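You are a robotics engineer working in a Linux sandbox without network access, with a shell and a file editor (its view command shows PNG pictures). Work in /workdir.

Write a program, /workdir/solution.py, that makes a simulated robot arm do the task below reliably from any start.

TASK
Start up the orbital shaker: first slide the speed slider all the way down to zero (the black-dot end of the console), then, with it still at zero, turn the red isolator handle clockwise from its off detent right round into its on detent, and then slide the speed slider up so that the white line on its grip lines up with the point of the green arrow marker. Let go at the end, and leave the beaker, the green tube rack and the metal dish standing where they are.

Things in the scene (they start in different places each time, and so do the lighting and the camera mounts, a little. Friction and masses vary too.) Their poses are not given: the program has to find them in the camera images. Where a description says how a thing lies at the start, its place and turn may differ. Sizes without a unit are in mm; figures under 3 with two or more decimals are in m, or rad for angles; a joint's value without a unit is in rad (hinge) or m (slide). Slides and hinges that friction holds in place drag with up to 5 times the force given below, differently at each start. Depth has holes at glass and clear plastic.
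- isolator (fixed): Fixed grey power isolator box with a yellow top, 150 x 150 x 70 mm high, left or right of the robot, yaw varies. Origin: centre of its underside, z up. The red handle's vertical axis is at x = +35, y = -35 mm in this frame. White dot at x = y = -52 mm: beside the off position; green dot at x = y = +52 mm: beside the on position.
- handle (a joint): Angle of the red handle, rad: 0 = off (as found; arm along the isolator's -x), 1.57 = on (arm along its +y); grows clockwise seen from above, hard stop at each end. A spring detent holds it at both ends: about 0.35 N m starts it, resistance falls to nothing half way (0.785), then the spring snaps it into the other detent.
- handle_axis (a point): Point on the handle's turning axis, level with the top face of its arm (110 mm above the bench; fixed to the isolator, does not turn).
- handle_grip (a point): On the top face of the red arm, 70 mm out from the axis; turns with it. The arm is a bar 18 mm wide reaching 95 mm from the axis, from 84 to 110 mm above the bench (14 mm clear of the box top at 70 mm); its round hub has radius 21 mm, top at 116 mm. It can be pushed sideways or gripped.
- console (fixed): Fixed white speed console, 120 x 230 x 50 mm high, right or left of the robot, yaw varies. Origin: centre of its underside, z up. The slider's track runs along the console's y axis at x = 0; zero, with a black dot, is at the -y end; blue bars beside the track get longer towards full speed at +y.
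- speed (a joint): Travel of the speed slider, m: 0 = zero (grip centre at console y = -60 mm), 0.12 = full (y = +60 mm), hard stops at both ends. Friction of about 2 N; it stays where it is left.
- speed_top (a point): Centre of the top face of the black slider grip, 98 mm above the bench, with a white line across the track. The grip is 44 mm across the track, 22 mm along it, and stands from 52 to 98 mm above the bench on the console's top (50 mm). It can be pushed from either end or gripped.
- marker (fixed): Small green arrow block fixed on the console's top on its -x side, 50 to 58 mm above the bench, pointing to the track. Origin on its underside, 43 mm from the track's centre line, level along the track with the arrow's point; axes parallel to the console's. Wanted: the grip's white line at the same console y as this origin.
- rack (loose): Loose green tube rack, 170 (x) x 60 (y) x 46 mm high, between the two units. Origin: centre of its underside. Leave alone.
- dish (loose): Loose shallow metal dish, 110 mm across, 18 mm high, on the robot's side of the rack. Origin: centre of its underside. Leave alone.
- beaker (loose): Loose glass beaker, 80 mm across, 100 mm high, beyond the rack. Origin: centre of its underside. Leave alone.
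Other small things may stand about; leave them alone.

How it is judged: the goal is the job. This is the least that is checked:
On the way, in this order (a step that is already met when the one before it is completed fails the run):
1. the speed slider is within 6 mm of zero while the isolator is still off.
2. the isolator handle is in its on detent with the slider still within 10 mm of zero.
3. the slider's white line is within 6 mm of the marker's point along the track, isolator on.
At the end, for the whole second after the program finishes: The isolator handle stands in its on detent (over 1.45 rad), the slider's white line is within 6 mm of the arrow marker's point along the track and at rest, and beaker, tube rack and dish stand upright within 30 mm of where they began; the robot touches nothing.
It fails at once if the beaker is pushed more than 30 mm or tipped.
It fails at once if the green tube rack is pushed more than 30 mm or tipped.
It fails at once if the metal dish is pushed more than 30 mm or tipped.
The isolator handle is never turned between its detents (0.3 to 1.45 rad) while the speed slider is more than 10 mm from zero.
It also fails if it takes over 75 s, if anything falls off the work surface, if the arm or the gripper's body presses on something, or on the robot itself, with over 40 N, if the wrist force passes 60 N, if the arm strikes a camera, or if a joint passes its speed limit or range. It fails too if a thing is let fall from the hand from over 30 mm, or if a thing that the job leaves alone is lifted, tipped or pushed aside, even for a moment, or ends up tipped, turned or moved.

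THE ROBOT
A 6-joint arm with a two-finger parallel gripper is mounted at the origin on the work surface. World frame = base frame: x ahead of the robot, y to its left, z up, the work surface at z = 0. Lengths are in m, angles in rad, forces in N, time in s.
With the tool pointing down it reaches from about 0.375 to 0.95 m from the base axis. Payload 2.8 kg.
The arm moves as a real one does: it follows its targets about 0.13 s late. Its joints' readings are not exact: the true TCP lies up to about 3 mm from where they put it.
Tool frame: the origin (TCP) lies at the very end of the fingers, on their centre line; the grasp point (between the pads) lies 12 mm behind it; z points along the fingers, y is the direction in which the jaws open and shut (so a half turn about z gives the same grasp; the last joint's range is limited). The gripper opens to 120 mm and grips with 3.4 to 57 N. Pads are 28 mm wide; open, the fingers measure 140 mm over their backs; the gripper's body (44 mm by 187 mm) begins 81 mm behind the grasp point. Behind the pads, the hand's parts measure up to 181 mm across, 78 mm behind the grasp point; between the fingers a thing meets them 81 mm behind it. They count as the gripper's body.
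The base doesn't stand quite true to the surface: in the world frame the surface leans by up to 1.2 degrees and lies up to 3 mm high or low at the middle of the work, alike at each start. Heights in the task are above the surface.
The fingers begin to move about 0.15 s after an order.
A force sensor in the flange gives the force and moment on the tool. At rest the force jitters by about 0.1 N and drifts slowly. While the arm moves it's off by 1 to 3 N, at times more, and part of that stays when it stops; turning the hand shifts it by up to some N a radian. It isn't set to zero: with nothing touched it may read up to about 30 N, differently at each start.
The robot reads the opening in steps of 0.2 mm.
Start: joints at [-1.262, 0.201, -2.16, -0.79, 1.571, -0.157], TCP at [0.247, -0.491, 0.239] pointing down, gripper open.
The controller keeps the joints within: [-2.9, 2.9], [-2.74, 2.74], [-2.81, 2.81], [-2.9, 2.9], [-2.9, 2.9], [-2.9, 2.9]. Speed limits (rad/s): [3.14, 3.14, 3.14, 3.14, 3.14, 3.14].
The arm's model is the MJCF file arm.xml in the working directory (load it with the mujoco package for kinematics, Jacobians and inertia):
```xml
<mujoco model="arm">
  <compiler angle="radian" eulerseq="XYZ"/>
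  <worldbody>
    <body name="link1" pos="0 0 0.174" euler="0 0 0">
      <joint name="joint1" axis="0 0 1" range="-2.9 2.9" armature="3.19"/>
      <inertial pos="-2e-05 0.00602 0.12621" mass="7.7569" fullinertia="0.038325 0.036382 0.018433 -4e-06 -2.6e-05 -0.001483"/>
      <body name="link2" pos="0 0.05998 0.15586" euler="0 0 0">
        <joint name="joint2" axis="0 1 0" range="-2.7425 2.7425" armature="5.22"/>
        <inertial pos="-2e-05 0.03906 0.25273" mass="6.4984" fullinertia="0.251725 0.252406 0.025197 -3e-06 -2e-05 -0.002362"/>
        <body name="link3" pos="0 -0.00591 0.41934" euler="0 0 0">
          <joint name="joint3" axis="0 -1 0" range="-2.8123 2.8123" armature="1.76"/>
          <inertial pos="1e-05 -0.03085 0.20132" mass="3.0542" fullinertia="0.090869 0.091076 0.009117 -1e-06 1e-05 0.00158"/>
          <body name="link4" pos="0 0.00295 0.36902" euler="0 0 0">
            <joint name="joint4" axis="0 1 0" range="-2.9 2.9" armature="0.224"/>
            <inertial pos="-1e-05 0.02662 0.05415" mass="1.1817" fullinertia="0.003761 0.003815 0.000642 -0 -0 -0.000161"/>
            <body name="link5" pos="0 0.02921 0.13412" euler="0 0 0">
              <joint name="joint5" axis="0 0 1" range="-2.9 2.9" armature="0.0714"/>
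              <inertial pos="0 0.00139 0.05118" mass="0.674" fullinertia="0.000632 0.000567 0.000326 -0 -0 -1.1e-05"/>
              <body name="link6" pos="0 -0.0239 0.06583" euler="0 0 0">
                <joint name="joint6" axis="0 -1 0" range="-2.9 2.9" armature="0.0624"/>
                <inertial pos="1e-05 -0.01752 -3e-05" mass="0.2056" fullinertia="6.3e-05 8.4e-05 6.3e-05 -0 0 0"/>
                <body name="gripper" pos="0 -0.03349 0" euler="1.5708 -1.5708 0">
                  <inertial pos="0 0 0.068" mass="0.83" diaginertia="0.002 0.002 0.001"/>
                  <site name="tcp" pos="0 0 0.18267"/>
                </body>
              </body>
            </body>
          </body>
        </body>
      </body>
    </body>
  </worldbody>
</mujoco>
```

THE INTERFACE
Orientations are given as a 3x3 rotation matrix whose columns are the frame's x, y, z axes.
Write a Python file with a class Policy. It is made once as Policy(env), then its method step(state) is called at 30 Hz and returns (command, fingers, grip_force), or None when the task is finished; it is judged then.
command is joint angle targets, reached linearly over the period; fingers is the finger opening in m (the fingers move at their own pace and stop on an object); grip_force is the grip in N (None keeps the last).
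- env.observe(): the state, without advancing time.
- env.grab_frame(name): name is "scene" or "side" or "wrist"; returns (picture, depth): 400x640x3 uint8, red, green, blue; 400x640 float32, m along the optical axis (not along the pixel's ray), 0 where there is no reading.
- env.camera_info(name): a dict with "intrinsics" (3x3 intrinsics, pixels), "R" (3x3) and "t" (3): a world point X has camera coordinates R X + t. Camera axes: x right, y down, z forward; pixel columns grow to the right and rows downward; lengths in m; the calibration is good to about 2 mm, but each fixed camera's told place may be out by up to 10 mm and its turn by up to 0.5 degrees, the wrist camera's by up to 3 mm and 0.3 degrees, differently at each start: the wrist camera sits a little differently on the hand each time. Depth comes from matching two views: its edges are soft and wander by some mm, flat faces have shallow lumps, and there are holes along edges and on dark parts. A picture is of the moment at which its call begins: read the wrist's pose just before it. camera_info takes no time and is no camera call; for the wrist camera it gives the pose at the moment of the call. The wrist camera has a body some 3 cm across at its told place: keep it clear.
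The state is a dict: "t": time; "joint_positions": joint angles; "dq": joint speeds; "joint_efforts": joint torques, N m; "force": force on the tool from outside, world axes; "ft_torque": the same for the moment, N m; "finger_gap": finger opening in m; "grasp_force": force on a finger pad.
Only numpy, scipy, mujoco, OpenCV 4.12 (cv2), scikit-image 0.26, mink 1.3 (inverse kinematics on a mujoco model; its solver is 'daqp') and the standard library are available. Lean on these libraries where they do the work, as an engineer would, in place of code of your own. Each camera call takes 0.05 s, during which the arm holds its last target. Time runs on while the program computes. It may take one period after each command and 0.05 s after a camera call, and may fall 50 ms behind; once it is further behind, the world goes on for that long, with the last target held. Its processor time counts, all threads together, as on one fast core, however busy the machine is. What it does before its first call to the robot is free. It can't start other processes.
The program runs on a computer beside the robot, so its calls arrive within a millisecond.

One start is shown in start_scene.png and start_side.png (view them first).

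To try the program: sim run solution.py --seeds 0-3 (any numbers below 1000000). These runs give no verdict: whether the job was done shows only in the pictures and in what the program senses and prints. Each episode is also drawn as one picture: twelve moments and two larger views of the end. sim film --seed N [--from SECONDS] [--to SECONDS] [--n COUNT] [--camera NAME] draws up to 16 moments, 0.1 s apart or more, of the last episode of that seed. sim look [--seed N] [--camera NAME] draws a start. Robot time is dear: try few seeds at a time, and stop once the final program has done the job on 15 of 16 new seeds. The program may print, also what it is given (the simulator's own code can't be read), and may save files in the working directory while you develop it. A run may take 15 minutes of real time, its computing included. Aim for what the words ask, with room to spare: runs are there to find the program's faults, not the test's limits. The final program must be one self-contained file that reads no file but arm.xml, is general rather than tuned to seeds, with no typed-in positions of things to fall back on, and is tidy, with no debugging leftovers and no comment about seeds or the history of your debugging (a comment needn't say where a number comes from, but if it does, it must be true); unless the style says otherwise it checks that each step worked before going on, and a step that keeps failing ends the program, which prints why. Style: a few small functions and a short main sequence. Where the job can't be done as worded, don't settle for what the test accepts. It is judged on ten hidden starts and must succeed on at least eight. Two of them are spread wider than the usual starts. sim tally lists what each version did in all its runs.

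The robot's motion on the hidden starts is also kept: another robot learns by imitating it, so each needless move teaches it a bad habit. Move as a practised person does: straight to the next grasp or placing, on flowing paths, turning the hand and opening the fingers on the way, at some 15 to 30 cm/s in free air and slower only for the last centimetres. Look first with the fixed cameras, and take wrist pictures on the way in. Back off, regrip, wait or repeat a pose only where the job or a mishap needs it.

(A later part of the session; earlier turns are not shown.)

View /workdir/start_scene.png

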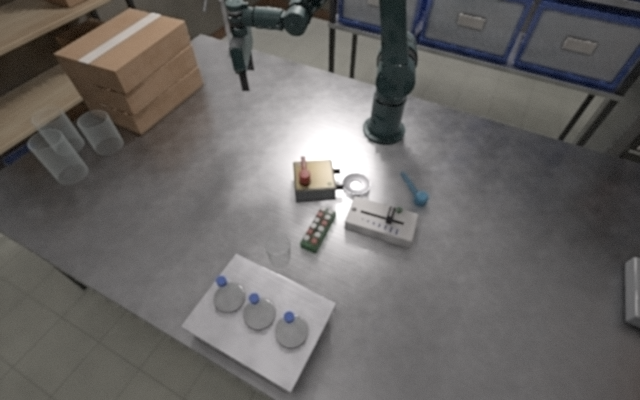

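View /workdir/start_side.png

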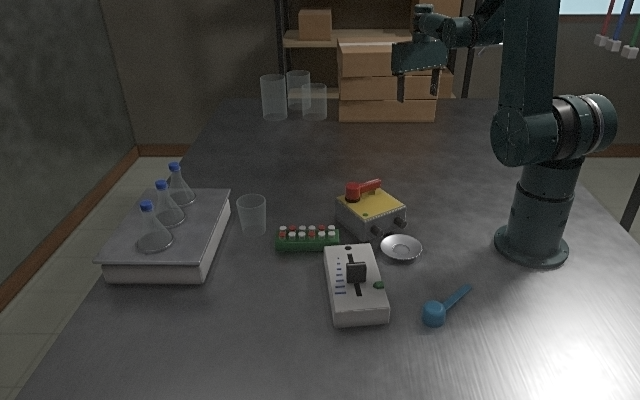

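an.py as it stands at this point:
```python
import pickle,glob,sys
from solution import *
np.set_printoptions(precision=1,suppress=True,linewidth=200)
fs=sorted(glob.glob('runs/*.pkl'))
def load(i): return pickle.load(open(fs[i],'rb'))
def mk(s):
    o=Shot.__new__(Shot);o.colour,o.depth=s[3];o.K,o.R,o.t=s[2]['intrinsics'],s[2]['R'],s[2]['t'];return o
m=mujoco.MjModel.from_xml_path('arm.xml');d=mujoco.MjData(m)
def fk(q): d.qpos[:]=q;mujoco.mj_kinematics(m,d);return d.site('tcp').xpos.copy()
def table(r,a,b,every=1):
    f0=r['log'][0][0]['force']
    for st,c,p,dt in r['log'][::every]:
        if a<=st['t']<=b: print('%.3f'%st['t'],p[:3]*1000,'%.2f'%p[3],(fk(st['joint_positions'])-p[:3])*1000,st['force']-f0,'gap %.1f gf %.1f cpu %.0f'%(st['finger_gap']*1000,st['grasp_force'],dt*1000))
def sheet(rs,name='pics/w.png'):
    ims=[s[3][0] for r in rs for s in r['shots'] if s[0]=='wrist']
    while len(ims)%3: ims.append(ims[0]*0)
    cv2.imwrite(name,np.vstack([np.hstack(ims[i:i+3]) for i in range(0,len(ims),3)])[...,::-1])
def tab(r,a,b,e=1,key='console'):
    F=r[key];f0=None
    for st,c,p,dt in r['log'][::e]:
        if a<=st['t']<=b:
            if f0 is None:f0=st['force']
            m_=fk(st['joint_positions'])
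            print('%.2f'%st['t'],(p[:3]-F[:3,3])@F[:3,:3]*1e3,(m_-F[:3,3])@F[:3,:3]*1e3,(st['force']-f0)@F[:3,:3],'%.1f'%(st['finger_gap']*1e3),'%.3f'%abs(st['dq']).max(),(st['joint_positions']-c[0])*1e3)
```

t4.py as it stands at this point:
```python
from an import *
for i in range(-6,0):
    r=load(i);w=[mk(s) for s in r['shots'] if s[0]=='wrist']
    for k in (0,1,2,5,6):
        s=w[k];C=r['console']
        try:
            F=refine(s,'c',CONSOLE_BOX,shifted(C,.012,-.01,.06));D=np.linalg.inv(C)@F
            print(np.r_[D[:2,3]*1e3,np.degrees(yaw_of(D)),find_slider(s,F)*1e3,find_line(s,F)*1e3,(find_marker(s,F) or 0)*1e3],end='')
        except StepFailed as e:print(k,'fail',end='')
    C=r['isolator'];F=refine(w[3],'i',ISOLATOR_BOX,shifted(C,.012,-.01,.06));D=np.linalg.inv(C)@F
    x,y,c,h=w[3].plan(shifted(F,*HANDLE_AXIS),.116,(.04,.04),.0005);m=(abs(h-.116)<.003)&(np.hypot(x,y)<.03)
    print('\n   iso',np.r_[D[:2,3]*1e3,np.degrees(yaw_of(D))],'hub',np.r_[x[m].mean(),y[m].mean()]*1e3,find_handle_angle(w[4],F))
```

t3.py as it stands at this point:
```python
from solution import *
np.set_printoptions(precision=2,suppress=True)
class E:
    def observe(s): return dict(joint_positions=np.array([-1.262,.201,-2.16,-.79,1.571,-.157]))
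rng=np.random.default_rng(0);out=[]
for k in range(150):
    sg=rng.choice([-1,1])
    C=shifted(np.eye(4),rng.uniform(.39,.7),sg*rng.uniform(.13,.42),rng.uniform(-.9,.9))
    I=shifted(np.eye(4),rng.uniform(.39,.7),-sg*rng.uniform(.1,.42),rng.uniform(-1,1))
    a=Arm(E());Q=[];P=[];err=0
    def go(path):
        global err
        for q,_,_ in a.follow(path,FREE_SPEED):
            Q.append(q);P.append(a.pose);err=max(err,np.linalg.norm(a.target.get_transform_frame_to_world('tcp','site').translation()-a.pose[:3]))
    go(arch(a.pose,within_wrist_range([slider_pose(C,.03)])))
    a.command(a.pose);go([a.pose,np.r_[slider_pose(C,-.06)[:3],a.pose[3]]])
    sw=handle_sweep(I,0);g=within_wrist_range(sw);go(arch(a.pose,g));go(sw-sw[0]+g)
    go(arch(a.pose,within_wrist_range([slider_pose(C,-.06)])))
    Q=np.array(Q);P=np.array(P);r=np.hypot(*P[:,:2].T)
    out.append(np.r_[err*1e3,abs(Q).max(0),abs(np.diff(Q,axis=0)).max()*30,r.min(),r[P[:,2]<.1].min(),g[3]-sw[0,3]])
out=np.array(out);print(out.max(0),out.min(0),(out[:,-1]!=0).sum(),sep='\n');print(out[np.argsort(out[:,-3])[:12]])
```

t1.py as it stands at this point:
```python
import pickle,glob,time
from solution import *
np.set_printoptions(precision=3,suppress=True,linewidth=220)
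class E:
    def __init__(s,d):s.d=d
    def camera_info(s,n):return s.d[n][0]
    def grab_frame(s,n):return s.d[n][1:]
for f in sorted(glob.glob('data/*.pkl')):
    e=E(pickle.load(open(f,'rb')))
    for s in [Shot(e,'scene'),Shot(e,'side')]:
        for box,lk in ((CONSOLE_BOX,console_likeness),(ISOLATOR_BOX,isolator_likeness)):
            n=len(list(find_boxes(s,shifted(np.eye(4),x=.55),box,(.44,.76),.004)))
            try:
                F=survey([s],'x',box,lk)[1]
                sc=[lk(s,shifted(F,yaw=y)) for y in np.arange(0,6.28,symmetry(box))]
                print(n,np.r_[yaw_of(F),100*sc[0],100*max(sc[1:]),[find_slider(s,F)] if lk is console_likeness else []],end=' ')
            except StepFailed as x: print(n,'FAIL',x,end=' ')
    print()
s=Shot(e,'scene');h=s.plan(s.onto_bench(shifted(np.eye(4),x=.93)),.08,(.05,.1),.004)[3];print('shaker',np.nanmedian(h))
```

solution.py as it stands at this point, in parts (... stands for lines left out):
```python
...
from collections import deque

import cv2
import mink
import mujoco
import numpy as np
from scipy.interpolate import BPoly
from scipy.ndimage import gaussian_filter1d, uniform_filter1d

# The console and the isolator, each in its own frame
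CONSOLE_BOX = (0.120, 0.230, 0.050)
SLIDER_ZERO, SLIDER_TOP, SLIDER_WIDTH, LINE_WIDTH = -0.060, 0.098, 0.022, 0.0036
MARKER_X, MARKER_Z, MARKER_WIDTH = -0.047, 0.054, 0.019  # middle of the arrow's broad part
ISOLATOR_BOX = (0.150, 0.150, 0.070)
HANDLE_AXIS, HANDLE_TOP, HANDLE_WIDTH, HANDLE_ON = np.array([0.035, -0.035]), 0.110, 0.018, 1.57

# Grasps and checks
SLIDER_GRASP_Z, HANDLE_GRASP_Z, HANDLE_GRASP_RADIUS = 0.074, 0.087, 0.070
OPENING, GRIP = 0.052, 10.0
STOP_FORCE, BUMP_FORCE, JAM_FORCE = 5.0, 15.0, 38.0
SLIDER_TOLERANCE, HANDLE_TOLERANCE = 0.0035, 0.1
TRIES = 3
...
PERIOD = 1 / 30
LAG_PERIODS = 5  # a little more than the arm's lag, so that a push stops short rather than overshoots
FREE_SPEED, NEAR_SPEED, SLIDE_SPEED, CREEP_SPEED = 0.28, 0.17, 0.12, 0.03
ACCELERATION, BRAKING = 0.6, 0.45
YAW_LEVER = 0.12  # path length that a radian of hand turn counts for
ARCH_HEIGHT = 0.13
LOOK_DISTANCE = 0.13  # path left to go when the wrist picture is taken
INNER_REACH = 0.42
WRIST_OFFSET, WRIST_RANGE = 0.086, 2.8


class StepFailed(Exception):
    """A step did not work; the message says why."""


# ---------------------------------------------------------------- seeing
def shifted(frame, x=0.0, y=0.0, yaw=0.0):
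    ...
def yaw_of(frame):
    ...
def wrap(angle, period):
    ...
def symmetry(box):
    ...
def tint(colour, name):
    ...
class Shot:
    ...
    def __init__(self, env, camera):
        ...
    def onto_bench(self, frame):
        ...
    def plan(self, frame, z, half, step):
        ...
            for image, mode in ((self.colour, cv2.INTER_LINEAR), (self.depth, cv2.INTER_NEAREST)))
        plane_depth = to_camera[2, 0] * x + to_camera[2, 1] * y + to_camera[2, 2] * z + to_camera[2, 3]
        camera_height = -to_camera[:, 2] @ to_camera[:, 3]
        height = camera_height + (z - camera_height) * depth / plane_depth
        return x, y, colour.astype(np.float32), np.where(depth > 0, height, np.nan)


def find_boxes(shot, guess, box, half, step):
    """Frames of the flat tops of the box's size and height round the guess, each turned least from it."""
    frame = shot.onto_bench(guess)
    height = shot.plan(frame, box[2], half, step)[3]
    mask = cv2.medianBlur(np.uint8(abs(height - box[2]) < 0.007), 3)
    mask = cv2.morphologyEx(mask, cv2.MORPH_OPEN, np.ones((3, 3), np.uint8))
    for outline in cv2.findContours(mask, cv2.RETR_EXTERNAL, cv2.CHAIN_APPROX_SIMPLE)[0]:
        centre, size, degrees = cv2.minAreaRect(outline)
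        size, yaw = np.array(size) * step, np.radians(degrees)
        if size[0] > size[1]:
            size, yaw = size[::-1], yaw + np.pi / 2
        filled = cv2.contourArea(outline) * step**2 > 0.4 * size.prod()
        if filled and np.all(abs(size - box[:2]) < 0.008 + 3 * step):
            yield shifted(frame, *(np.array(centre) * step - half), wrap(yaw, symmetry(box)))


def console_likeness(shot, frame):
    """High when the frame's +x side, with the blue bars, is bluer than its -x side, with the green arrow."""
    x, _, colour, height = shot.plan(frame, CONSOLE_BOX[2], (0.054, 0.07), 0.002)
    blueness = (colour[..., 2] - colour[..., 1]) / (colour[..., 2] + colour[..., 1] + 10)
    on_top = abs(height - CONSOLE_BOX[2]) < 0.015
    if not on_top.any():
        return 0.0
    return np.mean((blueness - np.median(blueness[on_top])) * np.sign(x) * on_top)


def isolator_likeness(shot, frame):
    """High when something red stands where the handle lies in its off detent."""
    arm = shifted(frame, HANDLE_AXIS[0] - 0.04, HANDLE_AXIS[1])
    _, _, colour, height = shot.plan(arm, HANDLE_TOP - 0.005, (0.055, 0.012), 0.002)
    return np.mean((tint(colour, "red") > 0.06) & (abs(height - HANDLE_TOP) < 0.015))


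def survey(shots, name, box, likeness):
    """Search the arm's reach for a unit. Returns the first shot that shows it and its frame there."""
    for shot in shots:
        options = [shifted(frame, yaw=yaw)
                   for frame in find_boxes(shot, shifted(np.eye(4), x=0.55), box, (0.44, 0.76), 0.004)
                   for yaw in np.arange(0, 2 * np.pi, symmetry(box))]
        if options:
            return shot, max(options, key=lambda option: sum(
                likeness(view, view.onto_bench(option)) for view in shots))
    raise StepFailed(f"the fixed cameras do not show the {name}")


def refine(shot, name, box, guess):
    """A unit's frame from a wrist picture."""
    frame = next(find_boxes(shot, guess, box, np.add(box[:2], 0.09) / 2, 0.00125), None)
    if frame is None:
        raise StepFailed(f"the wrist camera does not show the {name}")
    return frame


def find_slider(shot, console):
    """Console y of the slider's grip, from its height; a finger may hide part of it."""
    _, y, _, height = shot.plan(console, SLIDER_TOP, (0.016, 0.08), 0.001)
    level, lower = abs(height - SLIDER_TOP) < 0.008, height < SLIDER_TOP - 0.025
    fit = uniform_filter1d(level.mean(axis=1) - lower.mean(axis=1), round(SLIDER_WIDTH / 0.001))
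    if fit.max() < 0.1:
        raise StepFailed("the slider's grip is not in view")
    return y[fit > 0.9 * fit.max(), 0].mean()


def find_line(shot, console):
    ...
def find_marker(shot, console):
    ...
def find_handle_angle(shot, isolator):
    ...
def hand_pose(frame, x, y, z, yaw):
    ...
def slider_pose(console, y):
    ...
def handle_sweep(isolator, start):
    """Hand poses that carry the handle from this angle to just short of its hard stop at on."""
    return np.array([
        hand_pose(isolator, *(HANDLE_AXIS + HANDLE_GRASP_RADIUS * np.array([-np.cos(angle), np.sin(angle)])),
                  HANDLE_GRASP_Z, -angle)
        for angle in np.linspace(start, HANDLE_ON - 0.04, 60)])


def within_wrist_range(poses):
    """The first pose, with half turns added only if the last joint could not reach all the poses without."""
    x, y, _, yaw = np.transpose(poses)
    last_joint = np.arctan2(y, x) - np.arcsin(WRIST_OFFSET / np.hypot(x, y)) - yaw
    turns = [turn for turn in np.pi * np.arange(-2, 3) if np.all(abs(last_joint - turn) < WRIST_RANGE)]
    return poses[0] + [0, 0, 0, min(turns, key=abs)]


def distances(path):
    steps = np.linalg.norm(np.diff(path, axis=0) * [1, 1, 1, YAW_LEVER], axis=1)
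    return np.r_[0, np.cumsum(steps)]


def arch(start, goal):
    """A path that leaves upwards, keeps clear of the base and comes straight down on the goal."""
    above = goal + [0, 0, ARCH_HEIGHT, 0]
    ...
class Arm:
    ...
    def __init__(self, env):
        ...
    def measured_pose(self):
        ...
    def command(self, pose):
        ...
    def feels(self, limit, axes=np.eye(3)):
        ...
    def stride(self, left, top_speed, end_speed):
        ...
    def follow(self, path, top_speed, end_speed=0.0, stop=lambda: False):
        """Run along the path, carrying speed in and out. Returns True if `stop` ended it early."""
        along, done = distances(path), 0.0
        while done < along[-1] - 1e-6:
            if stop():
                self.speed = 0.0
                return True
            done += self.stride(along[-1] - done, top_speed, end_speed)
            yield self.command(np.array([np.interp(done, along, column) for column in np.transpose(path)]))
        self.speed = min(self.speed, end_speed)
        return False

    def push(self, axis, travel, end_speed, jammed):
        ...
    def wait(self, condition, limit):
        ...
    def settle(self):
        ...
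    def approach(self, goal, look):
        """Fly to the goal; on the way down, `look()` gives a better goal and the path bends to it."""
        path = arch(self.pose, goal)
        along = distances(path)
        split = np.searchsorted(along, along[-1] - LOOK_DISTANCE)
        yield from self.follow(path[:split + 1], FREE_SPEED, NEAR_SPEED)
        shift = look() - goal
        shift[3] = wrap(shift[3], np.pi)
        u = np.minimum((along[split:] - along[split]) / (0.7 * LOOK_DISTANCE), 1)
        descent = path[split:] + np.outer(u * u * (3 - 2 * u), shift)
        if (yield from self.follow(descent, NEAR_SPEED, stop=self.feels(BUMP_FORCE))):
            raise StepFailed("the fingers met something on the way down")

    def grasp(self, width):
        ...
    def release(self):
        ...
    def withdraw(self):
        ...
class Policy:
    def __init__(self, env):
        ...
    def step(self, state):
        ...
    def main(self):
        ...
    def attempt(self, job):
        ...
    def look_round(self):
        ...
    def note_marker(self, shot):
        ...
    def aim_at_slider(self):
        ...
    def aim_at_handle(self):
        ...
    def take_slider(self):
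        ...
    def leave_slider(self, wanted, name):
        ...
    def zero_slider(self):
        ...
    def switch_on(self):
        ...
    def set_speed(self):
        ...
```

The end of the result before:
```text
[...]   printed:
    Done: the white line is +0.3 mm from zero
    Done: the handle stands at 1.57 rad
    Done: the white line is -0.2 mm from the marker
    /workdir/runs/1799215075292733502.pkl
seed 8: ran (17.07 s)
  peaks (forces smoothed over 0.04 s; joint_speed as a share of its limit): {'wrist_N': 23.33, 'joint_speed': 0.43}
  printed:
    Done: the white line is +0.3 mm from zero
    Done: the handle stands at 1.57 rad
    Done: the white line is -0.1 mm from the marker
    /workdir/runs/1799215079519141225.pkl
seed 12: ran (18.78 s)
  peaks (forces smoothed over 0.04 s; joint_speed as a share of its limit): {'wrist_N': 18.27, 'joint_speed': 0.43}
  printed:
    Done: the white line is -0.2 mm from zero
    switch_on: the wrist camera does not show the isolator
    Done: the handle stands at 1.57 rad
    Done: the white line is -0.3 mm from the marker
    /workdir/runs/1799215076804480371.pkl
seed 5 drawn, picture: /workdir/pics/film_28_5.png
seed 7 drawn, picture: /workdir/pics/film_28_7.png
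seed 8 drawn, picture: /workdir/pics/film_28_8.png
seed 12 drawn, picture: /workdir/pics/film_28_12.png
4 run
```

```bash
cd /workdir; cat > t5.py <<'E'
from an import *
ims=[]
for i in range(4,len(fs)):
    r=load(i);w=[mk(s) for s in r['shots'] if s[0]=='wrist'];s=w[3]
    F=s.onto_bench(shifted(r['isolator'],.005,.005,.03));st=.00125
    x,y,c,h=s.plan(F,.07,(.12,.12),st)
    mask=cv2.morphologyEx(cv2.medianBlur(np.uint8(abs(h-.07)<.007),3),cv2.MORPH_OPEN,np.ones((3,3),np.uint8))
    print(len(w),[np.array(cv2.minAreaRect(o)[1])*st*1e3 for o in cv2.findContours(mask,0,2)[0] if len(o)>12])
    ims.append(np.vstack([np.uint8(c),np.dstack([mask*255]*3)]))
cv2.imwrite('pics/p.png',np.hstack(ims)[...,::-1])
E
python t5.py
```

View /workdir/pics/p.png

```text
8 [array([146.1, 145.1])]
14 [array([17.5, 27.5]), array([145.3, 147.5])]
8 [array([146.1, 147.7])]
8 [array([15.9, 75.4]), array([145.4, 146.1])]
8 [array([16.2, 28.8]), array([145.1, 146.9])]
8 [array([145.6, 145.7])]
8 [array([ 9.4, 87.8]), array([145.9, 145.1])]
8 [array([11.8, 84. ]), array([146.2, 145.8])]
9 [array([114., 139.]), array([12.1, 90.4])]
8 [array([146.3, 146.6])]
```

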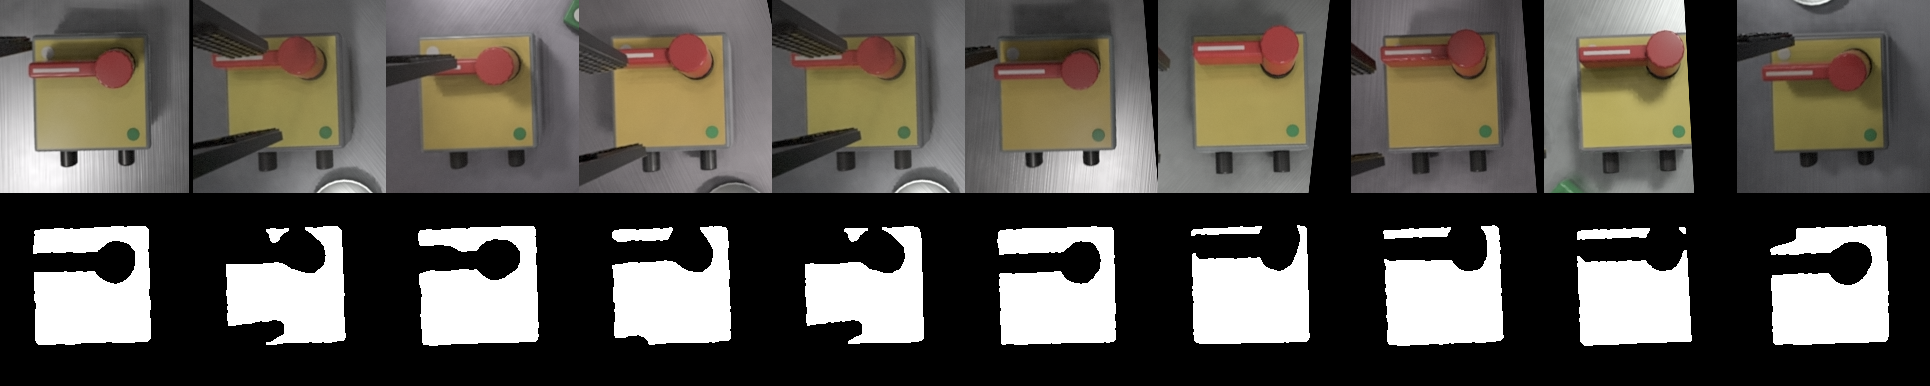

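```bash
cd /workdir; python - <<'E'
s=open('solution.py').read()
def rep(a,b):
    global s
    assert a in s,a
    s=s.replace(a,b)
a=s.index('def find_boxes');b=s.index('def console_likeness')
s=s[:a]+'''def outlines_at(height, z):
    """Outlines, as (column, row) cells, of the flat patches at height z."""
    flat = cv2.medianBlur(np.uint8(abs(height - z) < 0.007), 3)
    flat = cv2.morphologyEx(flat, cv2.MORPH_OPEN, np.ones((3, 3), np.uint8))
    return [outline[:, 0] for outline in cv2.findContours(flat, cv2.RETR_EXTERNAL, cv2.CHAIN_APPROX_NONE)[0]]


def spot_boxes(shot, box):
    """Rough frames of the flat tops within the arm's reach that have about the box's size and height."""
    bench, half, step = shot.onto_bench(shifted(np.eye(4), x=0.55)), (0.44, 0.76), 0.004
    for outline in outlines_at(shot.plan(bench, box[2], half, step)[3], box[2]):
        centre, size, degrees = cv2.minAreaRect(outline)
        size, yaw = np.array(size) * step, np.radians(degrees)
        if size[0] > size[1]:
            size, yaw = size[::-1], yaw + np.pi / 2
        filled = cv2.contourArea(outline) * step**2 > 0.4 * size.prod()
        if filled and np.all(abs(size / box[:2] - 0.95) < 0.27):
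            yield shifted(bench, *(np.array(centre) * step - half), yaw)


def fit_box(shot, guess, box, step):
    """The frame near the guess that fits the box to the visible edges of its top; None if too few show."""
    frame = shot.onto_bench(guess)
    x, y, _, height = shot.plan(frame, box[2], np.divide(box[:2], 2) + 0.045, step)
    columns, rows = np.vstack([np.empty((0, 2), int), *outlines_at(height, box[2])]).T
    beside_drop = cv2.dilate(np.uint8(height < box[2] - 0.01), np.ones((7, 7), np.uint8))[rows, columns] > 0
    edge = (x + 1j * y)[rows, columns][beside_drop]
    if len(edge) * step < 0.1:
        return None

    def outside(pose):
        local = (edge - complex(*pose[:2])) * np.exp(-1j * pose[2])
        return abs(np.c_[local.real, local.imag]) - np.divide(box[:2], 2) + EDGE_INSET

    pose = np.zeros(3)
    for scale in (0.008, 0.002):
        pose = least_squares(lambda p: outside(p).max(axis=1), pose, loss="cauchy", f_scale=scale,
                             x_scale=[1, 1, 10], ftol=1e-4, max_nfev=20).x
    gaps = outside(pose)
    on_sides = (abs(gaps) < 0.002 + step) & (gaps.max(axis=1, keepdims=True) < 0.002 + step)
    return shifted(frame, *pose) if np.all(on_sides.sum(axis=0) * step > 0.06) else None


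'''+s[b:]
a=s.index('def survey');b=s.index('def find_slider')
s=s[:a]+'''def survey(shots, name, box, likeness):
    """Search the fixed cameras' shots for a unit. Returns the first that shows it and its frame there."""
    symmetry = np.pi / 2 if box[0] == box[1] else np.pi
    for shot in shots:
        frames = [fit_box(shot, rough, box, 0.003) for rough in spot_boxes(shot, box)]
        options = [shifted(frame, yaw=yaw) for frame in frames if frame is not None
                   for yaw in np.arange(0, 2 * np.pi, symmetry)]
        if options:
            return shot, max(options, key=lambda option: sum(
                likeness(view, view.onto_bench(option)) for view in shots))
    raise StepFailed(f"the fixed cameras do not show the {name}")


def refine(shot, name, box, guess):
    """A unit's frame from a wrist picture."""
    if (frame := fit_box(shot, guess, box, 0.001)) is None:
        raise StepFailed(f"the wrist camera does not show the {name}")
    return frame


'''+s[b:]
a=s.index('def wrap');b=s.index('def tint')
s=s[:a]+s[b:]
rep("shift[3] = wrap(shift[3], np.pi)","shift[3] -= np.pi * round(shift[3] / np.pi)")
rep("uniform_filter1d\n\n","uniform_filter1d\nfrom scipy.optimize import least_squares\n\n")
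rep("1.57\n\n# Grasps","1.57\nEDGE_INSET = 0.002  # how far inside a box's sides its flat top seems to end\n\n# Grasps")
open('solution.py','w').write(s)
E
sed -i 's/n=len(list(find_boxes.*/n=len(list(spot_boxes(s,box)))/; s/for y in np.arange(0,6.28,symmetry(box))/for y in np.arange(0,6.28,np.pi\/(1+(box[0]==box[1])))/; s/np.r_\[yaw_of(F),/np.r_[F[:2,3],yaw_of(F),/' t1.py; python t1.py
cat > t4.py <<'E'
from an import *
import time
rng=np.random.default_rng(0)
for i in range(4,len(fs)):
    r=load(i);w=[mk(s) for s in r['shots'] if s[0]=='wrist']
    for key,box,ks in (('console',CONSOLE_BOX,(0,5 if len(w)!=9 else 6)),('isolator',ISOLATOR_BOX,(3,))):
      for k in ks:
        s=w[k];C=r[key];R=[];T=[]
        for n in range(20):
            t=time.process_time();F=fit_box(s,shifted(C,*rng.uniform(-1,1,3)*[.025,.025,.2]),box,.001);T.append(time.process_time()-t)
            if F is None: R.append([99]*3);continue
            D=np.linalg.inv(C)@F;R.append(np.r_[D[:2,3]*1e3,np.degrees(yaw_of(D))])
        print(key[0],np.mean(R,0),'ptp',np.ptp(R,0).max().round(1),'ms %.0f'%(max(T)*1e3),end=' ')
        if key=='console':
            F=fit_box(s,C,box,.001)
            if k==0: print('zero %.1f'%(1e3*find_line(w[2],F)),end=' ')
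        else:
            F=fit_box(s,C,box,.001)
            x,y,c,h=s.plan(shifted(F,*HANDLE_AXIS),.116,(.04,.04),.0005);m=(abs(h-.116)<.003)&(np.hypot(x,y)<.03);print('hub',np.r_[x[m].mean(),y[m].mean()]*1e3)
E
OPENBLAS_NUM_THREADS=1 python t4.py
```

```text
1 [ 0.578  0.359 -0.101  0.288 -0.299  0.038] 1 [ 0.447 -0.195  0.636 75.824 34.615] 1 [ 0.572  0.356 -0.1    1.107 -1.114  0.041] 1 [ 0.437 -0.199  0.631 90.659 40.659] 
1 [ 0.612 -0.182  0.22   0.434 -0.439 -0.018] 1 [ 0.547  0.309 -0.012 72.253 34.615] 1 [ 0.62  -0.178  0.271  0.94  -0.969 -0.015] 1 [ 0.548  0.31   0.004 95.055 44.918] 
1 [ 0.587 -0.216 -0.451  0.432 -0.447  0.028] 1 [ 0.621  0.263 -0.132 76.374 34.341] 1 [ 0.602 -0.214 -0.445  0.686 -0.71   0.03 ] 1 [ 0.633  0.266 -0.113 97.115 43.132] 
1 [ 0.449  0.239 -0.348  0.287 -0.316  0.028] 1 [ 0.426 -0.188  0.354 73.352 31.181] 1 [ 0.445  0.249 -0.345  0.97  -0.991  0.024] 1 [ 0.419 -0.176  0.419 92.857 44.231] 
1 [ 0.451  0.242 -0.454  0.333 -0.354  0.055] 1 [ 0.45  -0.276 -0.078 88.736 36.538] 1 [ 0.447  0.252 -0.457  0.85  -0.867  0.054] 1 [ 0.449 -0.266 -0.14  94.505 50.549] 
1 [ 0.578 -0.305 -0.322  0.325 -0.339  0.04 ] 1 [ 0.511  0.167 -0.702 89.286 39.973] 1 [ 0.588 -0.294 -0.28   0.724 -0.749  0.04 ] 1 [ 0.517  0.174 -0.666 88.462 42.72 ] 
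1 [ 0.58  -0.201 -0.169  0.441 -0.46   0.054] 1 [ 0.516  0.194  0.165 72.94  32.692] 1 [ 0.567 -0.186 -0.16   0.747 -0.775  0.05 ] 1 [ 0.505  0.21   0.176 96.291 44.231] 
1 [ 0.549 -0.245 -0.147  0.125 -0.12  -0.006] 1 [ 0.456  0.214 -0.037 78.434 36.401] 1 [ 0.534 -0.239 -0.117  0.769 -0.792 -0.002] 1 [ 0.438  0.217 -0.047 89.148 42.582] 
1 [ 0.594  0.19   0.314  0.496 -0.511  0.014] 1 [ 0.459 -0.304 -0.759 88.736 42.445] 1 [ 0.601  0.191  0.313  1.122 -1.137  0.014] 1 [ 0.477 -0.302 -0.745 93.269 41.758] 
1 [ 0.596  0.215  0.411  0.476 -0.49   0.039] 1 [ 0.49  -0.29  -0.226 86.126 37.363] 1 [ 0.601  0.218  0.442  0.812 -0.83   0.045] 1 [ 0.497 -0.285 -0.232 93.407 43.819] 
1 [ 0.492 -0.318  0.339  0.302 -0.306  0.037] 1 [ 0.526  0.308 -0.118 73.077 33.104] 1 [ 0.49  -0.321  0.34   0.664 -0.682  0.036] 1 [ 0.516  0.306 -0.113 88.462 42.995] 
1 [ 0.45   0.319 -0.371  0.366 -0.386  0.003] 1 [ 0.579 -0.171 -0.363 80.495 36.951] 1 [ 0.443  0.329 -0.361  0.74  -0.83  -0.001] 1 [ 0.576 -0.164 -0.375 90.247 48.077] 
1 [ 0.505 -0.279 -0.374  0.487 -0.501 -0.003] 1 [ 0.465  0.12  -0.305 82.692 34.203] 1 [ 0.515 -0.268 -0.331  0.825 -0.833  0.   ] 1 [ 0.478  0.131 -0.272 98.901 44.78 ] 
1 [ 0.59   0.31  -0.485  0.389 -0.396  0.009] 1 [ 0.53  -0.291 -0.21  79.258 39.698] 1 [ 0.578  0.308 -0.493  0.995 -1.021  0.016] 1 [ 0.524 -0.292 -0.215 90.522 46.978] 
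shaker 0.08352062031299506
c [-0.1 -0.6  0.1] ptp 0.2 ms 23 zero -60.7 c [-0.1 -0.1 -0.1] ptp 0.3 ms 17 i [-0.7 -0.1  0.1] ptp 0.2 ms 15 hub [-0.6  1. ]
c [ 0.1 -1.1 -0.1] ptp 0.1 ms 20 zero -60.1 c [ 0.  -1.8 -0.1] ptp 0.2 ms 21 i [-0.3  0.2 -0.2] ptp 0.4 ms 16 hub [-1.   0.4]
c [-0.6 -0.2  0. ] ptp 0.1 ms 28 zero -60.9 c [-0.1 -0.3 -0. ] ptp 0.2 ms 17 i [ 0.3  0.  -0.1] ptp 0.4 ms 14 hub [-1.3  0.5]
c [-0.3 -0.1 -0.1] ptp 0.1 ms 17 zero -59.9 c [-0.2 -0.3 -0.1] ptp 0.1 ms 16 i [-0.1  0.2 -0.5] ptp 0.2 ms 14 hub [-1.1  0.4]
c [ 0.1  0.9 -0.1] ptp 0.2 ms 16 zero -60.1 c [0.  0.1 0. ] ptp 0.2 ms 18 i [-0.4 -0.1  0.2] ptp 0.4 ms 17 hub [-1.3  0.8]
c [-0.2 -0.5 -0.1] ptp 0.2 ms 20 zero -60.1 c [ 0.2 -0.  -0. ] ptp 0.2 ms 19 i [-0.6  0.   0.1] ptp 0.2 ms 15 hub [-1.  1.]
c [-0.4  1.1  0.3] ptp 0.3 ms 17 zero -60.1 c [ 0.2 -0.2  0.3] ptp 0.2 ms 19 i [-0.1 -0.8  0. ] ptp 0.2 ms 15 hub [-0.4  0.3]
c [0.5 0.8 0.2] ptp 0.3 ms 16 zero -60.7 c [ 0.6 -0.1  0. ] ptp 0.2 ms 16 i [-0.   0.1 -0.7] ptp 0.2 ms 15 hub [-0.6  0.3]
c [-0.3  0.1  0.2] ptp 0.4 ms 16 zero -60.4 c [ 0.2 -0.8  0.1] ptp 0.2 ms 16 i [ 1.   0.  -0.6] ptp 0.2 ms 15 hub [-1.9  1. ]
c [-0.3 -0.7 -0.1] ptp 0.3 ms 16 zero -59.5 c [ 0.1  0.  -0. ] ptp 0.2 ms 17 i [ 0.2 -0.3  0. ] ptp 0.1 ms 17 hub [-1.5  0.9]
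```

```bash
cd /workdir; python - <<'E'
s=open('solution.py').read()
def rep(a,b):
    global s
    assert a in s,a
    s=s.replace(a,b)
rep('''    return np.array([
        hand_pose(isolator, *(HANDLE_AXIS + HANDLE_GRASP_RADIUS * np.array([-np.cos(angle), np.sin(angle)])),
                  HANDLE_GRASP_Z, -angle)
        for angle in np.linspace(start, HANDLE_ON - 0.04, 60)])
''','''    angles = np.linspace(np.clip(start, 0, HANDLE_ON), HANDLE_ON - 0.04, 60)
    places = HANDLE_AXIS + HANDLE_GRASP_RADIUS * np.c_[-np.cos(angles), np.sin(angles)]
    return np.array([hand_pose(isolator, *place, HANDLE_GRASP_Z, -angle) for place, angle in zip(places, angles)])
''')
rep('''def distances(path):
''','''def distances(path):
    """Path length up to each pose, counting the hand's turn as well."""
''')
rep('''INNER_REACH = 0.42
WRIST_OFFSET, WRIST_RANGE = 0.086, 2.8
''','''INNER_REACH = 0.42  # transfers bend outwards to stay about this far from the base axis
WRIST_OFFSET = 0.086  # of the hand from the plane through the base axis that the arm bends in
WRIST_RANGE = 2.8
''')
rep('''        """Run along the path, carrying''','''        """Run along the path, carrying''')
open('solution.py','w').write(s)
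E
cat solution.py; python t3.py | head -3
```

```bash
cd /workdir; sim run solution.py --seeds 100-103
```

```text
"""Start the orbital shaker: slider to zero, isolator on, slider up to the marker.

Units are m, rad, N and s. A hand pose is (x, y, z, yaw) with the fingers pointing down.
A frame is the 4x4 world pose of the console or the isolator, standing on the bench.
"""
from collections import deque

import cv2
import mink
import mujoco
import numpy as np
from scipy.interpolate import BPoly
from scipy.ndimage import gaussian_filter1d, uniform_filter1d
from scipy.optimize import least_squares

# The console and the isolator, each in its own frame
CONSOLE_BOX = (0.120, 0.230, 0.050)
SLIDER_ZERO, SLIDER_TOP, SLIDER_WIDTH, LINE_WIDTH = -0.060, 0.098, 0.022, 0.0036
MARKER_X, MARKER_Z, MARKER_WIDTH = -0.047, 0.054, 0.019  # middle of the arrow's broad part
ISOLATOR_BOX = (0.150, 0.150, 0.070)
HANDLE_AXIS, HANDLE_TOP, HANDLE_WIDTH, HANDLE_ON = np.array([0.035, -0.035]), 0.110, 0.018, 1.57
EDGE_INSET = 0.002  # how far inside a box's sides its flat top seems to end

# Grasps and checks
SLIDER_GRASP_Z, HANDLE_GRASP_Z, HANDLE_GRASP_RADIUS = 0.074, 0.087, 0.070
OPENING, GRIP = 0.052, 10.0
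STOP_FORCE, BUMP_FORCE, JAM_FORCE = 5.0, 15.0, 38.0
SLIDER_TOLERANCE, HANDLE_TOLERANCE = 0.0035, 0.1
TRIES = 3

# Motion
PERIOD = 1 / 30
LAG_PERIODS = 5  # a little more than the arm's lag, so that a push stops short rather than overshoots
FREE_SPEED, NEAR_SPEED, SLIDE_SPEED, CREEP_SPEED = 0.28, 0.17, 0.12, 0.03
ACCELERATION, BRAKING = 0.6, 0.45
YAW_LEVER = 0.12  # path length that a radian of hand turn counts for
ARCH_HEIGHT = 0.13
LOOK_DISTANCE = 0.13  # path left to go when the wrist picture is taken
INNER_REACH = 0.42  # transfers bend outwards to stay about this far from the base axis
WRIST_OFFSET = 0.086  # of the hand from the plane through the base axis that the arm bends in
WRIST_RANGE = 2.8


class StepFailed(Exception):
    """A step did not work; the message says why."""


# ---------------------------------------------------------------- seeing

def shifted(frame, x=0.0, y=0.0, yaw=0.0):
    """The frame moved and turned in its own plane."""
    c, s = np.cos(yaw), np.sin(yaw)
    return frame @ np.array([[c, -s, 0, x], [s, c, 0, y], [0, 0, 1, 0], [0, 0, 0, 1]])


def yaw_of(frame):
    return np.arctan2(frame[1, 0], frame[0, 0])


def tint(colour, name):
    """How far one colour channel stands out over the other two, whatever the brightness."""
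    channel = ("red", "green", "blue").index(name)
    others = np.maximum(colour[..., channel - 1], colour[..., channel - 2])
    return (colour[..., channel] - others) / (colour[..., channel] + others + 10)


class Shot:
    """One picture with its depth and calibration."""

    def __init__(self, env, camera):
        info = env.camera_info(camera)
        self.colour, self.depth = env.grab_frame(camera)
        self.K, self.R, self.t = info["intrinsics"], info["R"], info["t"]

    def onto_bench(self, frame):
        """The frame set down on the bench's plane as this picture sees it."""
        v, u = np.mgrid[:self.depth.shape[0]:6, :self.depth.shape[1]:6].reshape(2, -1)
        z = self.depth[v, u]
        points = (np.c_[u * z, v * z, z] @ np.linalg.inv(self.K).T - self.t) @ self.R
        points = points[(z > 0) & (points[:, 0] > 0.1) & (np.hypot(*points[:, :2].T) < 0.95)]
        design = np.c_[points[:, :2] - frame[:2, 3], np.ones(len(points))]
        plane = np.zeros(3)
        for tolerance in (0.035, 0.015, 0.006, 0.004):
            near = abs(design @ plane - points[:, 2]) < tolerance
            plane = np.linalg.lstsq(design[near], points[near, 2], rcond=None)[0]
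        up = np.r_[-plane[:2], 1]
        across = np.cross(up, frame[:3, 0])
        axes = np.c_[np.cross(across, up), across, up]
        level = np.eye(4)
        level[:3] = np.c_[axes / np.linalg.norm(axes, axis=0), np.r_[frame[:2, 3], plane[2]]]
        return level

    def plan(self, frame, z, half, step):
        """The picture resampled on the frame's plane at height z, out to +-half in x and y.

        Returns each cell's x, y, colour and measured height (NaN where there is no depth).
        """
        x, y = np.meshgrid(*(np.arange(-h, h + step / 2, step) for h in half))
        cells = np.array([[step, 0, -half[0]], [0, step, -half[1]], [0, 0, z], [0, 0, 1]])
        to_camera = np.c_[self.R, self.t] @ frame
        colour, depth = (
            cv2.warpPerspective(image, self.K @ to_camera @ cells, x.shape[::-1], flags=cv2.WARP_INVERSE_MAP | mode)
            for image, mode in ((self.colour, cv2.INTER_LINEAR), (self.depth, cv2.INTER_NEAREST)))
        plane_depth = to_camera[2, 0] * x + to_camera[2, 1] * y + to_camera[2, 2] * z + to_camera[2, 3]
        camera_height = -to_camera[:, 2] @ to_camera[:, 3]
        height = camera_height + (z - camera_height) * depth / plane_depth
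        return x, y, colour.astype(np.float32), np.where(depth > 0, height, np.nan)


def outlines_at(height, z):
    """Outlines, as (column, row) cells, of the flat patches at height z."""
    flat = cv2.medianBlur(np.uint8(abs(height - z) < 0.007), 3)
    flat = cv2.morphologyEx(flat, cv2.MORPH_OPEN, np.ones((3, 3), np.uint8))
    return [outline[:, 0] for outline in cv2.findContours(flat, cv2.RETR_EXTERNAL, cv2.CHAIN_APPROX_NONE)[0]]


def spot_boxes(shot, box):
    """Rough frames of the flat tops within the arm's reach that have about the box's size and height."""
    bench, half, step = shot.onto_bench(shifted(np.eye(4), x=0.55)), (0.44, 0.76), 0.004
    for outline in outlines_at(shot.plan(bench, box[2], half, step)[3], box[2]):
        centre, size, degrees = cv2.minAreaRect(outline)
        size, yaw = np.array(size) * step, np.radians(degrees)
        if size[0] > size[1]:
            size, yaw = size[::-1], yaw + np.pi / 2
        filled = cv2.contourArea(outline) * step**2 > 0.4 * size.prod()
        if filled and np.all(abs(size / box[:2] - 0.95) < 0.27):
            yield shifted(bench, *(np.array(centre) * step - half), yaw)


def fit_box(shot, guess, box, step):
    """The frame near the guess that fits the box to the visible edges of its top; None if too few show."""
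    frame = shot.onto_bench(guess)
    x, y, _, height = shot.plan(frame, box[2], np.divide(box[:2], 2) + 0.045, step)
    columns, rows = np.vstack([np.empty((0, 2), int), *outlines_at(height, box[2])]).T
    beside_drop = cv2.dilate(np.uint8(height < box[2] - 0.01), np.ones((7, 7), np.uint8))[rows, columns] > 0
    edge = (x + 1j * y)[rows, columns][beside_drop]
    if len(edge) * step < 0.1:
        return None

    def outside(pose):
        local = (edge - complex(*pose[:2])) * np.exp(-1j * pose[2])
        return abs(np.c_[local.real, local.imag]) - np.divide(box[:2], 2) + EDGE_INSET

    pose = np.zeros(3)
    for scale in (0.008, 0.002):
        pose = least_squares(lambda p: outside(p).max(axis=1), pose, loss="cauchy", f_scale=scale,
                             x_scale=[1, 1, 10], ftol=1e-4, max_nfev=20).x
    gaps = outside(pose)
    on_sides = (abs(gaps) < 0.002 + step) & (gaps.max(axis=1, keepdims=True) < 0.002 + step)
    return shifted(frame, *pose) if np.all(on_sides.sum(axis=0) * step > 0.06) else None


def console_likeness(shot, frame):
    """High when the frame's +x side, with the blue bars, is bluer than its -x side, with the green arrow."""
    x, _, colour, height = shot.plan(frame, CONSOLE_BOX[2], (0.054, 0.07), 0.002)
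    blueness = (colour[..., 2] - colour[..., 1]) / (colour[..., 2] + colour[..., 1] + 10)
    on_top = abs(height - CONSOLE_BOX[2]) < 0.015
    if not on_top.any():
        return 0.0
    return np.mean((blueness - np.median(blueness[on_top])) * np.sign(x) * on_top)


def isolator_likeness(shot, frame):
    """High when something red stands where the handle lies in its off detent."""
    arm = shifted(frame, HANDLE_AXIS[0] - 0.04, HANDLE_AXIS[1])
    _, _, colour, height = shot.plan(arm, HANDLE_TOP - 0.005, (0.055, 0.012), 0.002)
    return np.mean((tint(colour, "red") > 0.06) & (abs(height - HANDLE_TOP) < 0.015))


def survey(shots, name, box, likeness):
    """Search the fixed cameras' shots for a unit. Returns the first that shows it and its frame there."""
    symmetry = np.pi / 2 if box[0] == box[1] else np.pi
    for shot in shots:
        frames = [fit_box(shot, rough, box, 0.003) for rough in spot_boxes(shot, box)]
        options = [shifted(frame, yaw=yaw) for frame in frames if frame is not None
                   for yaw in np.arange(0, 2 * np.pi, symmetry)]
        if options:
            return shot, max(options, key=lambda option: sum(
                likeness(view, view.onto_bench(option)) for view in shots))
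    raise StepFailed(f"the fixed cameras do not show the {name}")


def refine(shot, name, box, guess):
    """A unit's frame from a wrist picture."""
    if (frame := fit_box(shot, guess, box, 0.001)) is None:
        raise StepFailed(f"the wrist camera does not show the {name}")
    return frame


def find_slider(shot, console):
    """Console y of the slider's grip, from its height; a finger may hide part of it."""
    _, y, _, height = shot.plan(console, SLIDER_TOP, (0.016, 0.08), 0.001)
    level, lower = abs(height - SLIDER_TOP) < 0.008, height < SLIDER_TOP - 0.025
    fit = uniform_filter1d(level.mean(axis=1) - lower.mean(axis=1), round(SLIDER_WIDTH / 0.001))
    if fit.max() < 0.1:
        raise StepFailed("the slider's grip is not in view")
    return y[fit > 0.9 * fit.max(), 0].mean()


def find_line(shot, console):
    """Console y of the white line on the slider's grip: midway between a rising and a falling edge."""
    rough, step = find_slider(shot, console), 0.0002
    _, y, colour, _ = shot.plan(shifted(console, y=rough), SLIDER_TOP, (0.014, 0.0075), step)
    slope = gaussian_filter1d(colour.mean(axis=(1, 2)), 3, order=1)
    half = round(LINE_WIDTH / 2 / step)
    edges = slope[:-2 * half].clip(0) * -slope[2 * half:]
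    return rough + y[half + np.argmax(edges), 0]


def find_marker(shot, console):
    """Console y of the green arrow's point, which is midway across it; None if it is partly hidden."""
    _, y, colour, _ = shot.plan(shifted(console, x=MARKER_X), MARKER_Z, (0.004, 0.085), 0.0005)
    green = tint(colour, "green").mean(axis=1)
    green -= np.median(green)
    across = y[green > max(0.4 * green.max(), 0.03), 0]
    if len(across) == 0 or abs(np.ptp(across) - MARKER_WIDTH) > 0.003:
        return None
    return across.mean()


def find_handle_angle(shot, isolator):
    """Angle of the red handle, from the long axis of its arm's top face."""
    x, y, colour, height = shot.plan(shifted(isolator, *HANDLE_AXIS), HANDLE_TOP, (0.1, 0.1), 0.001)
    red = (tint(colour, "red") > 0.06) & (abs(height - HANDLE_TOP) < 0.005) & (np.hypot(x, y) > 0.032)
    outlines = cv2.findContours(np.uint8(red), cv2.RETR_EXTERNAL, cv2.CHAIN_APPROX_NONE)[0]
    arm = max(outlines, key=len, default=[])
    if len(arm) < 100:
        raise StepFailed("the red handle is not in view")
    columns, rows = arm[:, 0].T
    points = np.c_[-x[rows, columns], y[rows, columns]]
    corners = cv2.boxPoints(cv2.minAreaRect(np.float32(points)))
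    direction = max(np.diff(corners[:3], axis=0), key=np.linalg.norm)
    direction *= np.sign(direction @ points.mean(axis=0))
    return float(np.arctan2(direction[1], direction[0]))


# ---------------------------------------------------------------- moving

def hand_pose(frame, x, y, z, yaw):
    return np.r_[(frame @ [x, y, z, 1])[:3], yaw_of(frame) + yaw]


def slider_pose(console, y):
    """Hand on the slider at console y, with the jaws closing along the track."""
    return hand_pose(console, 0, y, SLIDER_GRASP_Z, 0)


def handle_sweep(isolator, start):
    """Hand poses that carry the handle from this angle to just short of its hard stop at on."""
    angles = np.linspace(np.clip(start, 0, HANDLE_ON), HANDLE_ON - 0.04, 60)
    places = HANDLE_AXIS + HANDLE_GRASP_RADIUS * np.c_[-np.cos(angles), np.sin(angles)]
    return np.array([hand_pose(isolator, *place, HANDLE_GRASP_Z, -angle) for place, angle in zip(places, angles)])


def within_wrist_range(poses):
    """The first pose, with half turns added only if the last joint could not reach all the poses without."""
    x, y, _, yaw = np.transpose(poses)
    last_joint = np.arctan2(y, x) - np.arcsin(WRIST_OFFSET / np.hypot(x, y)) - yaw
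    turns = [turn for turn in np.pi * np.arange(-2, 3) if np.all(abs(last_joint - turn) < WRIST_RANGE)]
    return poses[0] + [0, 0, 0, min(turns, key=abs)]


def distances(path):
    """Path length up to each pose, counting the hand's turn as well."""
    steps = np.linalg.norm(np.diff(path, axis=0) * [1, 1, 1, YAW_LEVER], axis=1)
    return np.r_[0, np.cumsum(steps)]


def arch(start, goal):
    """A path that leaves upwards, keeps clear of the base and comes straight down on the goal."""
    above = goal + [0, 0, ARCH_HEIGHT, 0]
    risen = np.r_[start[:2], max(above[2], start[2]), start[3]]
    middle = (risen + above) / 2
    middle[:2] *= 1 + 3 * max(0, INNER_REACH / np.hypot(*middle[:2]) - 1)
    controls = np.array([start, risen, risen, middle, above, above, goal])
    return BPoly(controls[:, None], [0, 1])(np.linspace(0, 1, 200))


class Arm:
    """Hand and finger motions, as generators that yield one command per period."""

    def __init__(self, env):
        model = mujoco.MjModel.from_xml_path("arm.xml")
        self.target, self.sensed = mink.Configuration(model), mink.Configuration(model)
        self.task = mink.FrameTask("tcp", "site", position_cost=1.0, orientation_cost=0.5)
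        self.limits = [mink.ConfigurationLimit(model)]
        self.state = env.observe()
        self.target.update(self.state["joint_positions"])
        self.pose, self.speed, self.fingers = self.measured_pose(), 0.0, OPENING

    def measured_pose(self):
        self.sensed.update(self.state["joint_positions"])
        tcp = self.sensed.get_transform_frame_to_world("tcp", "site").as_matrix()
        return np.r_[tcp[:3, 3], yaw_of(tcp)]

    def command(self, pose):
        self.pose = pose
        down = mink.SO3.from_rpy_radians(np.pi, 0, pose[3])
        self.task.set_target(mink.SE3.from_rotation_and_translation(down, pose[:3]))
        for _ in range(3):
            change = mink.solve_ik(self.target, [self.task], 1.0, "daqp", damping=1e-6, limits=self.limits)
            self.target.integrate_inplace(change, 1.0)
        return self.target.q, self.fingers, GRIP

    def feels(self, limit, axes=np.eye(3)):
        """A test of whether the force along the axes has changed by more than the limit since now."""
        tare = self.state["force"].copy()
        return lambda: np.linalg.norm(axes @ (self.state["force"] - tare)) > limit

    def stride(self, left, top_speed, end_speed):
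        """The distance to cover in this period, speeding up and braking gently."""
        self.speed = min(top_speed, self.speed + ACCELERATION * PERIOD, np.sqrt(end_speed**2 + 2 * BRAKING * left))
        return min(self.speed * PERIOD, left if end_speed == 0 else np.inf)

    def follow(self, path, top_speed, end_speed=0.0, stop=lambda: False):
        """Run along the path, carrying speed in and out. Returns True if `stop` ended it early."""
        along, done = distances(path), 0.0
        while done < along[-1] - 1e-6:
            if stop():
                self.speed = 0.0
                return True
            done += self.stride(along[-1] - done, top_speed, end_speed)
            yield self.command(np.array([np.interp(done, along, column) for column in np.transpose(path)]))
        self.speed = min(self.speed, end_speed)
        return False

    def push(self, axis, travel, end_speed, jammed):
        """Move the hand by `travel` along the axis, going by its measured place, as a load holds it back."""
        heading = np.r_[axis * np.sign(travel), 0]
        goal = self.measured_pose() @ heading + abs(travel)
        on_their_way = deque(maxlen=LAG_PERIODS)
        while (left := goal - self.measured_pose() @ heading) > 0.0005:
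            if jammed() or self.pose @ heading > goal + 0.03:
                raise StepFailed("the slider is jammed")
            on_their_way.append(self.stride(max(left - sum(on_their_way), 0), SLIDE_SPEED, end_speed))
            yield self.command(self.pose + on_their_way[-1] * heading)
        self.speed = min(self.speed, end_speed)

    def wait(self, condition, limit):
        """Hold the pose until the condition is met or the time is up."""
        self.speed = 0.0
        for _ in range(round(limit / PERIOD)):
            yield self.command(self.pose)
            if condition():
                return

    def settle(self):
        yield from self.wait(lambda: abs(self.state["dq"]).max() < 0.02, 0.4)

    def approach(self, goal, look):
        """Fly to the goal; on the way down, `look()` gives a better goal and the path bends to it."""
        path = arch(self.pose, goal)
        along = distances(path)
        split = np.searchsorted(along, along[-1] - LOOK_DISTANCE)
        yield from self.follow(path[:split + 1], FREE_SPEED, NEAR_SPEED)
        shift = look() - goal
        shift[3] -= np.pi * round(shift[3] / np.pi)
        u = np.minimum((along[split:] - along[split]) / (0.7 * LOOK_DISTANCE), 1)
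        descent = path[split:] + np.outer(u * u * (3 - 2 * u), shift)
        if (yield from self.follow(descent, NEAR_SPEED, stop=self.feels(BUMP_FORCE))):
            raise StepFailed("the fingers met something on the way down")

    def grasp(self, width):
        self.fingers = 0.0
        yield from self.wait(lambda: self.state["finger_gap"] < width + 0.003
                             and self.state["grasp_force"] > GRIP / 2, 1.0)
        if abs(self.state["finger_gap"] - width) > 0.01:
            raise StepFailed(f"the fingers closed to {self.state['finger_gap'] * 1000:.0f} mm")

    def release(self):
        """Stop pressing and open the fingers."""
        self.pose = np.r_[self.measured_pose()[:3], self.pose[3]]
        self.fingers = OPENING
        yield from self.wait(lambda: self.state["finger_gap"] > OPENING - 0.018, 1.0)

    def withdraw(self):
        yield from self.follow([self.pose, self.pose + [0, 0, 0.07, 0]], FREE_SPEED)
        yield from self.settle()


# ---------------------------------------------------------------- the job

class Policy:
    def __init__(self, env):
        cv2.setNumThreads(1)
        self.env, self.arm = env, Arm(env)
        self.console = self.isolator = None  # frames
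        self.slider = self.marker = None  # console y
        self.handle = 0.0  # angle
        self.commands = self.main()

    def step(self, state):
        self.arm.state = state
        return next(self.commands, None)

    def main(self):
        try:
            self.look_round()
            for job in (self.zero_slider, self.switch_on, self.set_speed):
                yield from self.attempt(job)
        except StepFailed as reason:
            print("Stopped:", reason)
        yield from self.arm.withdraw()

    def attempt(self, job):
        for _ in range(TRIES):
            try:
                return (yield from job())
            except StepFailed as reason:
                print(f"{job.__name__}: {reason}")
                yield from self.arm.release()
        raise StepFailed(f"{job.__name__} failed {TRIES} times")

    def look_round(self):
        shots = [Shot(self.env, "scene"), Shot(self.env, "side")]
        _, self.isolator = survey(shots, "isolator", ISOLATOR_BOX, isolator_likeness)
        shot, self.console = survey(shots, "console", CONSOLE_BOX, console_likeness)
        self.slider = find_slider(shot, self.console)

    def note_marker(self, shot):
        """Keep the latest full sight of the marker."""
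        if (marker := find_marker(shot, self.console)) is not None:
            self.marker = marker

    def aim_at_slider(self):
        shot = Shot(self.env, "wrist")
        self.console = refine(shot, "console", CONSOLE_BOX, self.console)
        self.slider = find_slider(shot, self.console)
        self.note_marker(shot)
        return slider_pose(self.console, self.slider)

    def aim_at_handle(self):
        self.isolator = refine(Shot(self.env, "wrist"), "isolator", ISOLATOR_BOX, self.isolator)
        return handle_sweep(self.isolator, self.handle)[0]

    def take_slider(self):
        """Grip the slider and see where that has left it. Returns the test for a jam."""
        arm = self.arm
        yield from arm.approach(within_wrist_range([slider_pose(self.console, self.slider)]), self.aim_at_slider)
        jammed = arm.feels(JAM_FORCE)
        yield from arm.grasp(SLIDER_WIDTH)
        shot = Shot(self.env, "wrist")
        self.slider = find_line(shot, self.console)
        self.note_marker(shot)
        return jammed

    def leave_slider(self, wanted, name):
        """Let go of the slider and check that it stands at the wanted console y."""
        yield from self.arm.release()
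        self.slider = find_line(Shot(self.env, "wrist"), self.console)
        report = f"the white line is {(self.slider - wanted) * 1000:+.1f} mm from {name}"
        if abs(self.slider - wanted) > SLIDER_TOLERANCE:
            raise StepFailed(report)
        print("Done:", report)

    def zero_slider(self):
        arm = self.arm
        jammed = yield from self.take_slider()
        track = self.console[:3, 1]
        yield from arm.push(track, min(SLIDER_ZERO + 0.003 - self.slider, 0), CREEP_SPEED, jammed)
        onto_stop = [arm.pose, arm.pose - np.r_[0.015 * track, 0]]
        yield from arm.follow(onto_stop, CREEP_SPEED, stop=arm.feels(STOP_FORCE, track))
        yield from self.leave_slider(SLIDER_ZERO, "zero")

    def switch_on(self):
        arm = self.arm
        yield from arm.approach(within_wrist_range(handle_sweep(self.isolator, self.handle)), self.aim_at_handle)
        jammed = arm.feels(JAM_FORCE)
        yield from arm.grasp(HANDLE_WIDTH)
        sweep = handle_sweep(self.isolator, self.handle)
        yield from arm.follow(sweep - sweep[0] + arm.pose, NEAR_SPEED, stop=jammed)
        yield from arm.settle()
        yield from arm.release()
        self.handle = find_handle_angle(Shot(self.env, "wrist"), self.isolator)
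        report = f"the handle stands at {self.handle:.2f} rad"
        if abs(self.handle - HANDLE_ON) > HANDLE_TOLERANCE:
            raise StepFailed(report)
        print("Done:", report)

    def set_speed(self):
        jammed = yield from self.take_slider()
        if self.marker is None:
            raise StepFailed("the green marker has not been seen")
        yield from self.arm.push(self.console[:3, 1], self.marker - self.slider, 0.0, jammed)
        yield from self.leave_slider(self.marker, "the marker")
[0.   1.26 0.98 2.75 1.7  1.57 2.76 2.38 0.55 0.69 3.14]
[0.   1.26 0.58 2.16 0.99 1.57 0.86 1.95 0.37 0.37 0.  ]
1
```

```text
seed 100: ran (17.9 s)
  peaks (forces smoothed over 0.04 s; joint_speed as a share of its limit): {'wrist_N': 20.96, 'joint_speed': 0.52}
  printed:
    Done: the white line is +0.1 mm from zero
    Done: the handle stands at 1.57 rad
    Done: the white line is +0.8 mm from the marker
seed 101: ran (18.73 s)
  peaks (forces smoothed over 0.04 s; joint_speed as a share of its limit): {'wrist_N': 21.54, 'joint_speed': 0.45}
  printed:
    Done: the white line is -0.5 mm from zero
    Done: the handle stands at 1.55 rad
    Done: the white line is -0.4 mm from the marker
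seed 102: ran (17.53 s)
  peaks (forces smoothed over 0.04 s; joint_speed as a share of its limit): {'wrist_N': 22.01, 'joint_speed': 0.43}
  printed:
    Done: the white line is -0.4 mm from zero
    Done: the handle stands at 1.57 rad
    Done: the white line is -0.5 mm from the marker
seed 103: ran (18.23 s)
  peaks (forces smoothed over 0.04 s; joint_speed as a share of its limit): {'wrist_N': 22.8, 'joint_speed': 0.44}
  printed:
    Done: the white line is -0.2 mm from zero
    Done: the handle stands at 1.57 rad
    Done: the white line is -0.5 mm from the marker
seed 100 drawn, picture: /workdir/pics/film_32_100.png
seed 101 drawn, picture: /workdir/pics/film_32_101.png
seed 102 drawn, picture: /workdir/pics/film_32_102.png
seed 103 drawn, picture: /workdir/pics/film_32_103.png
4 run
```

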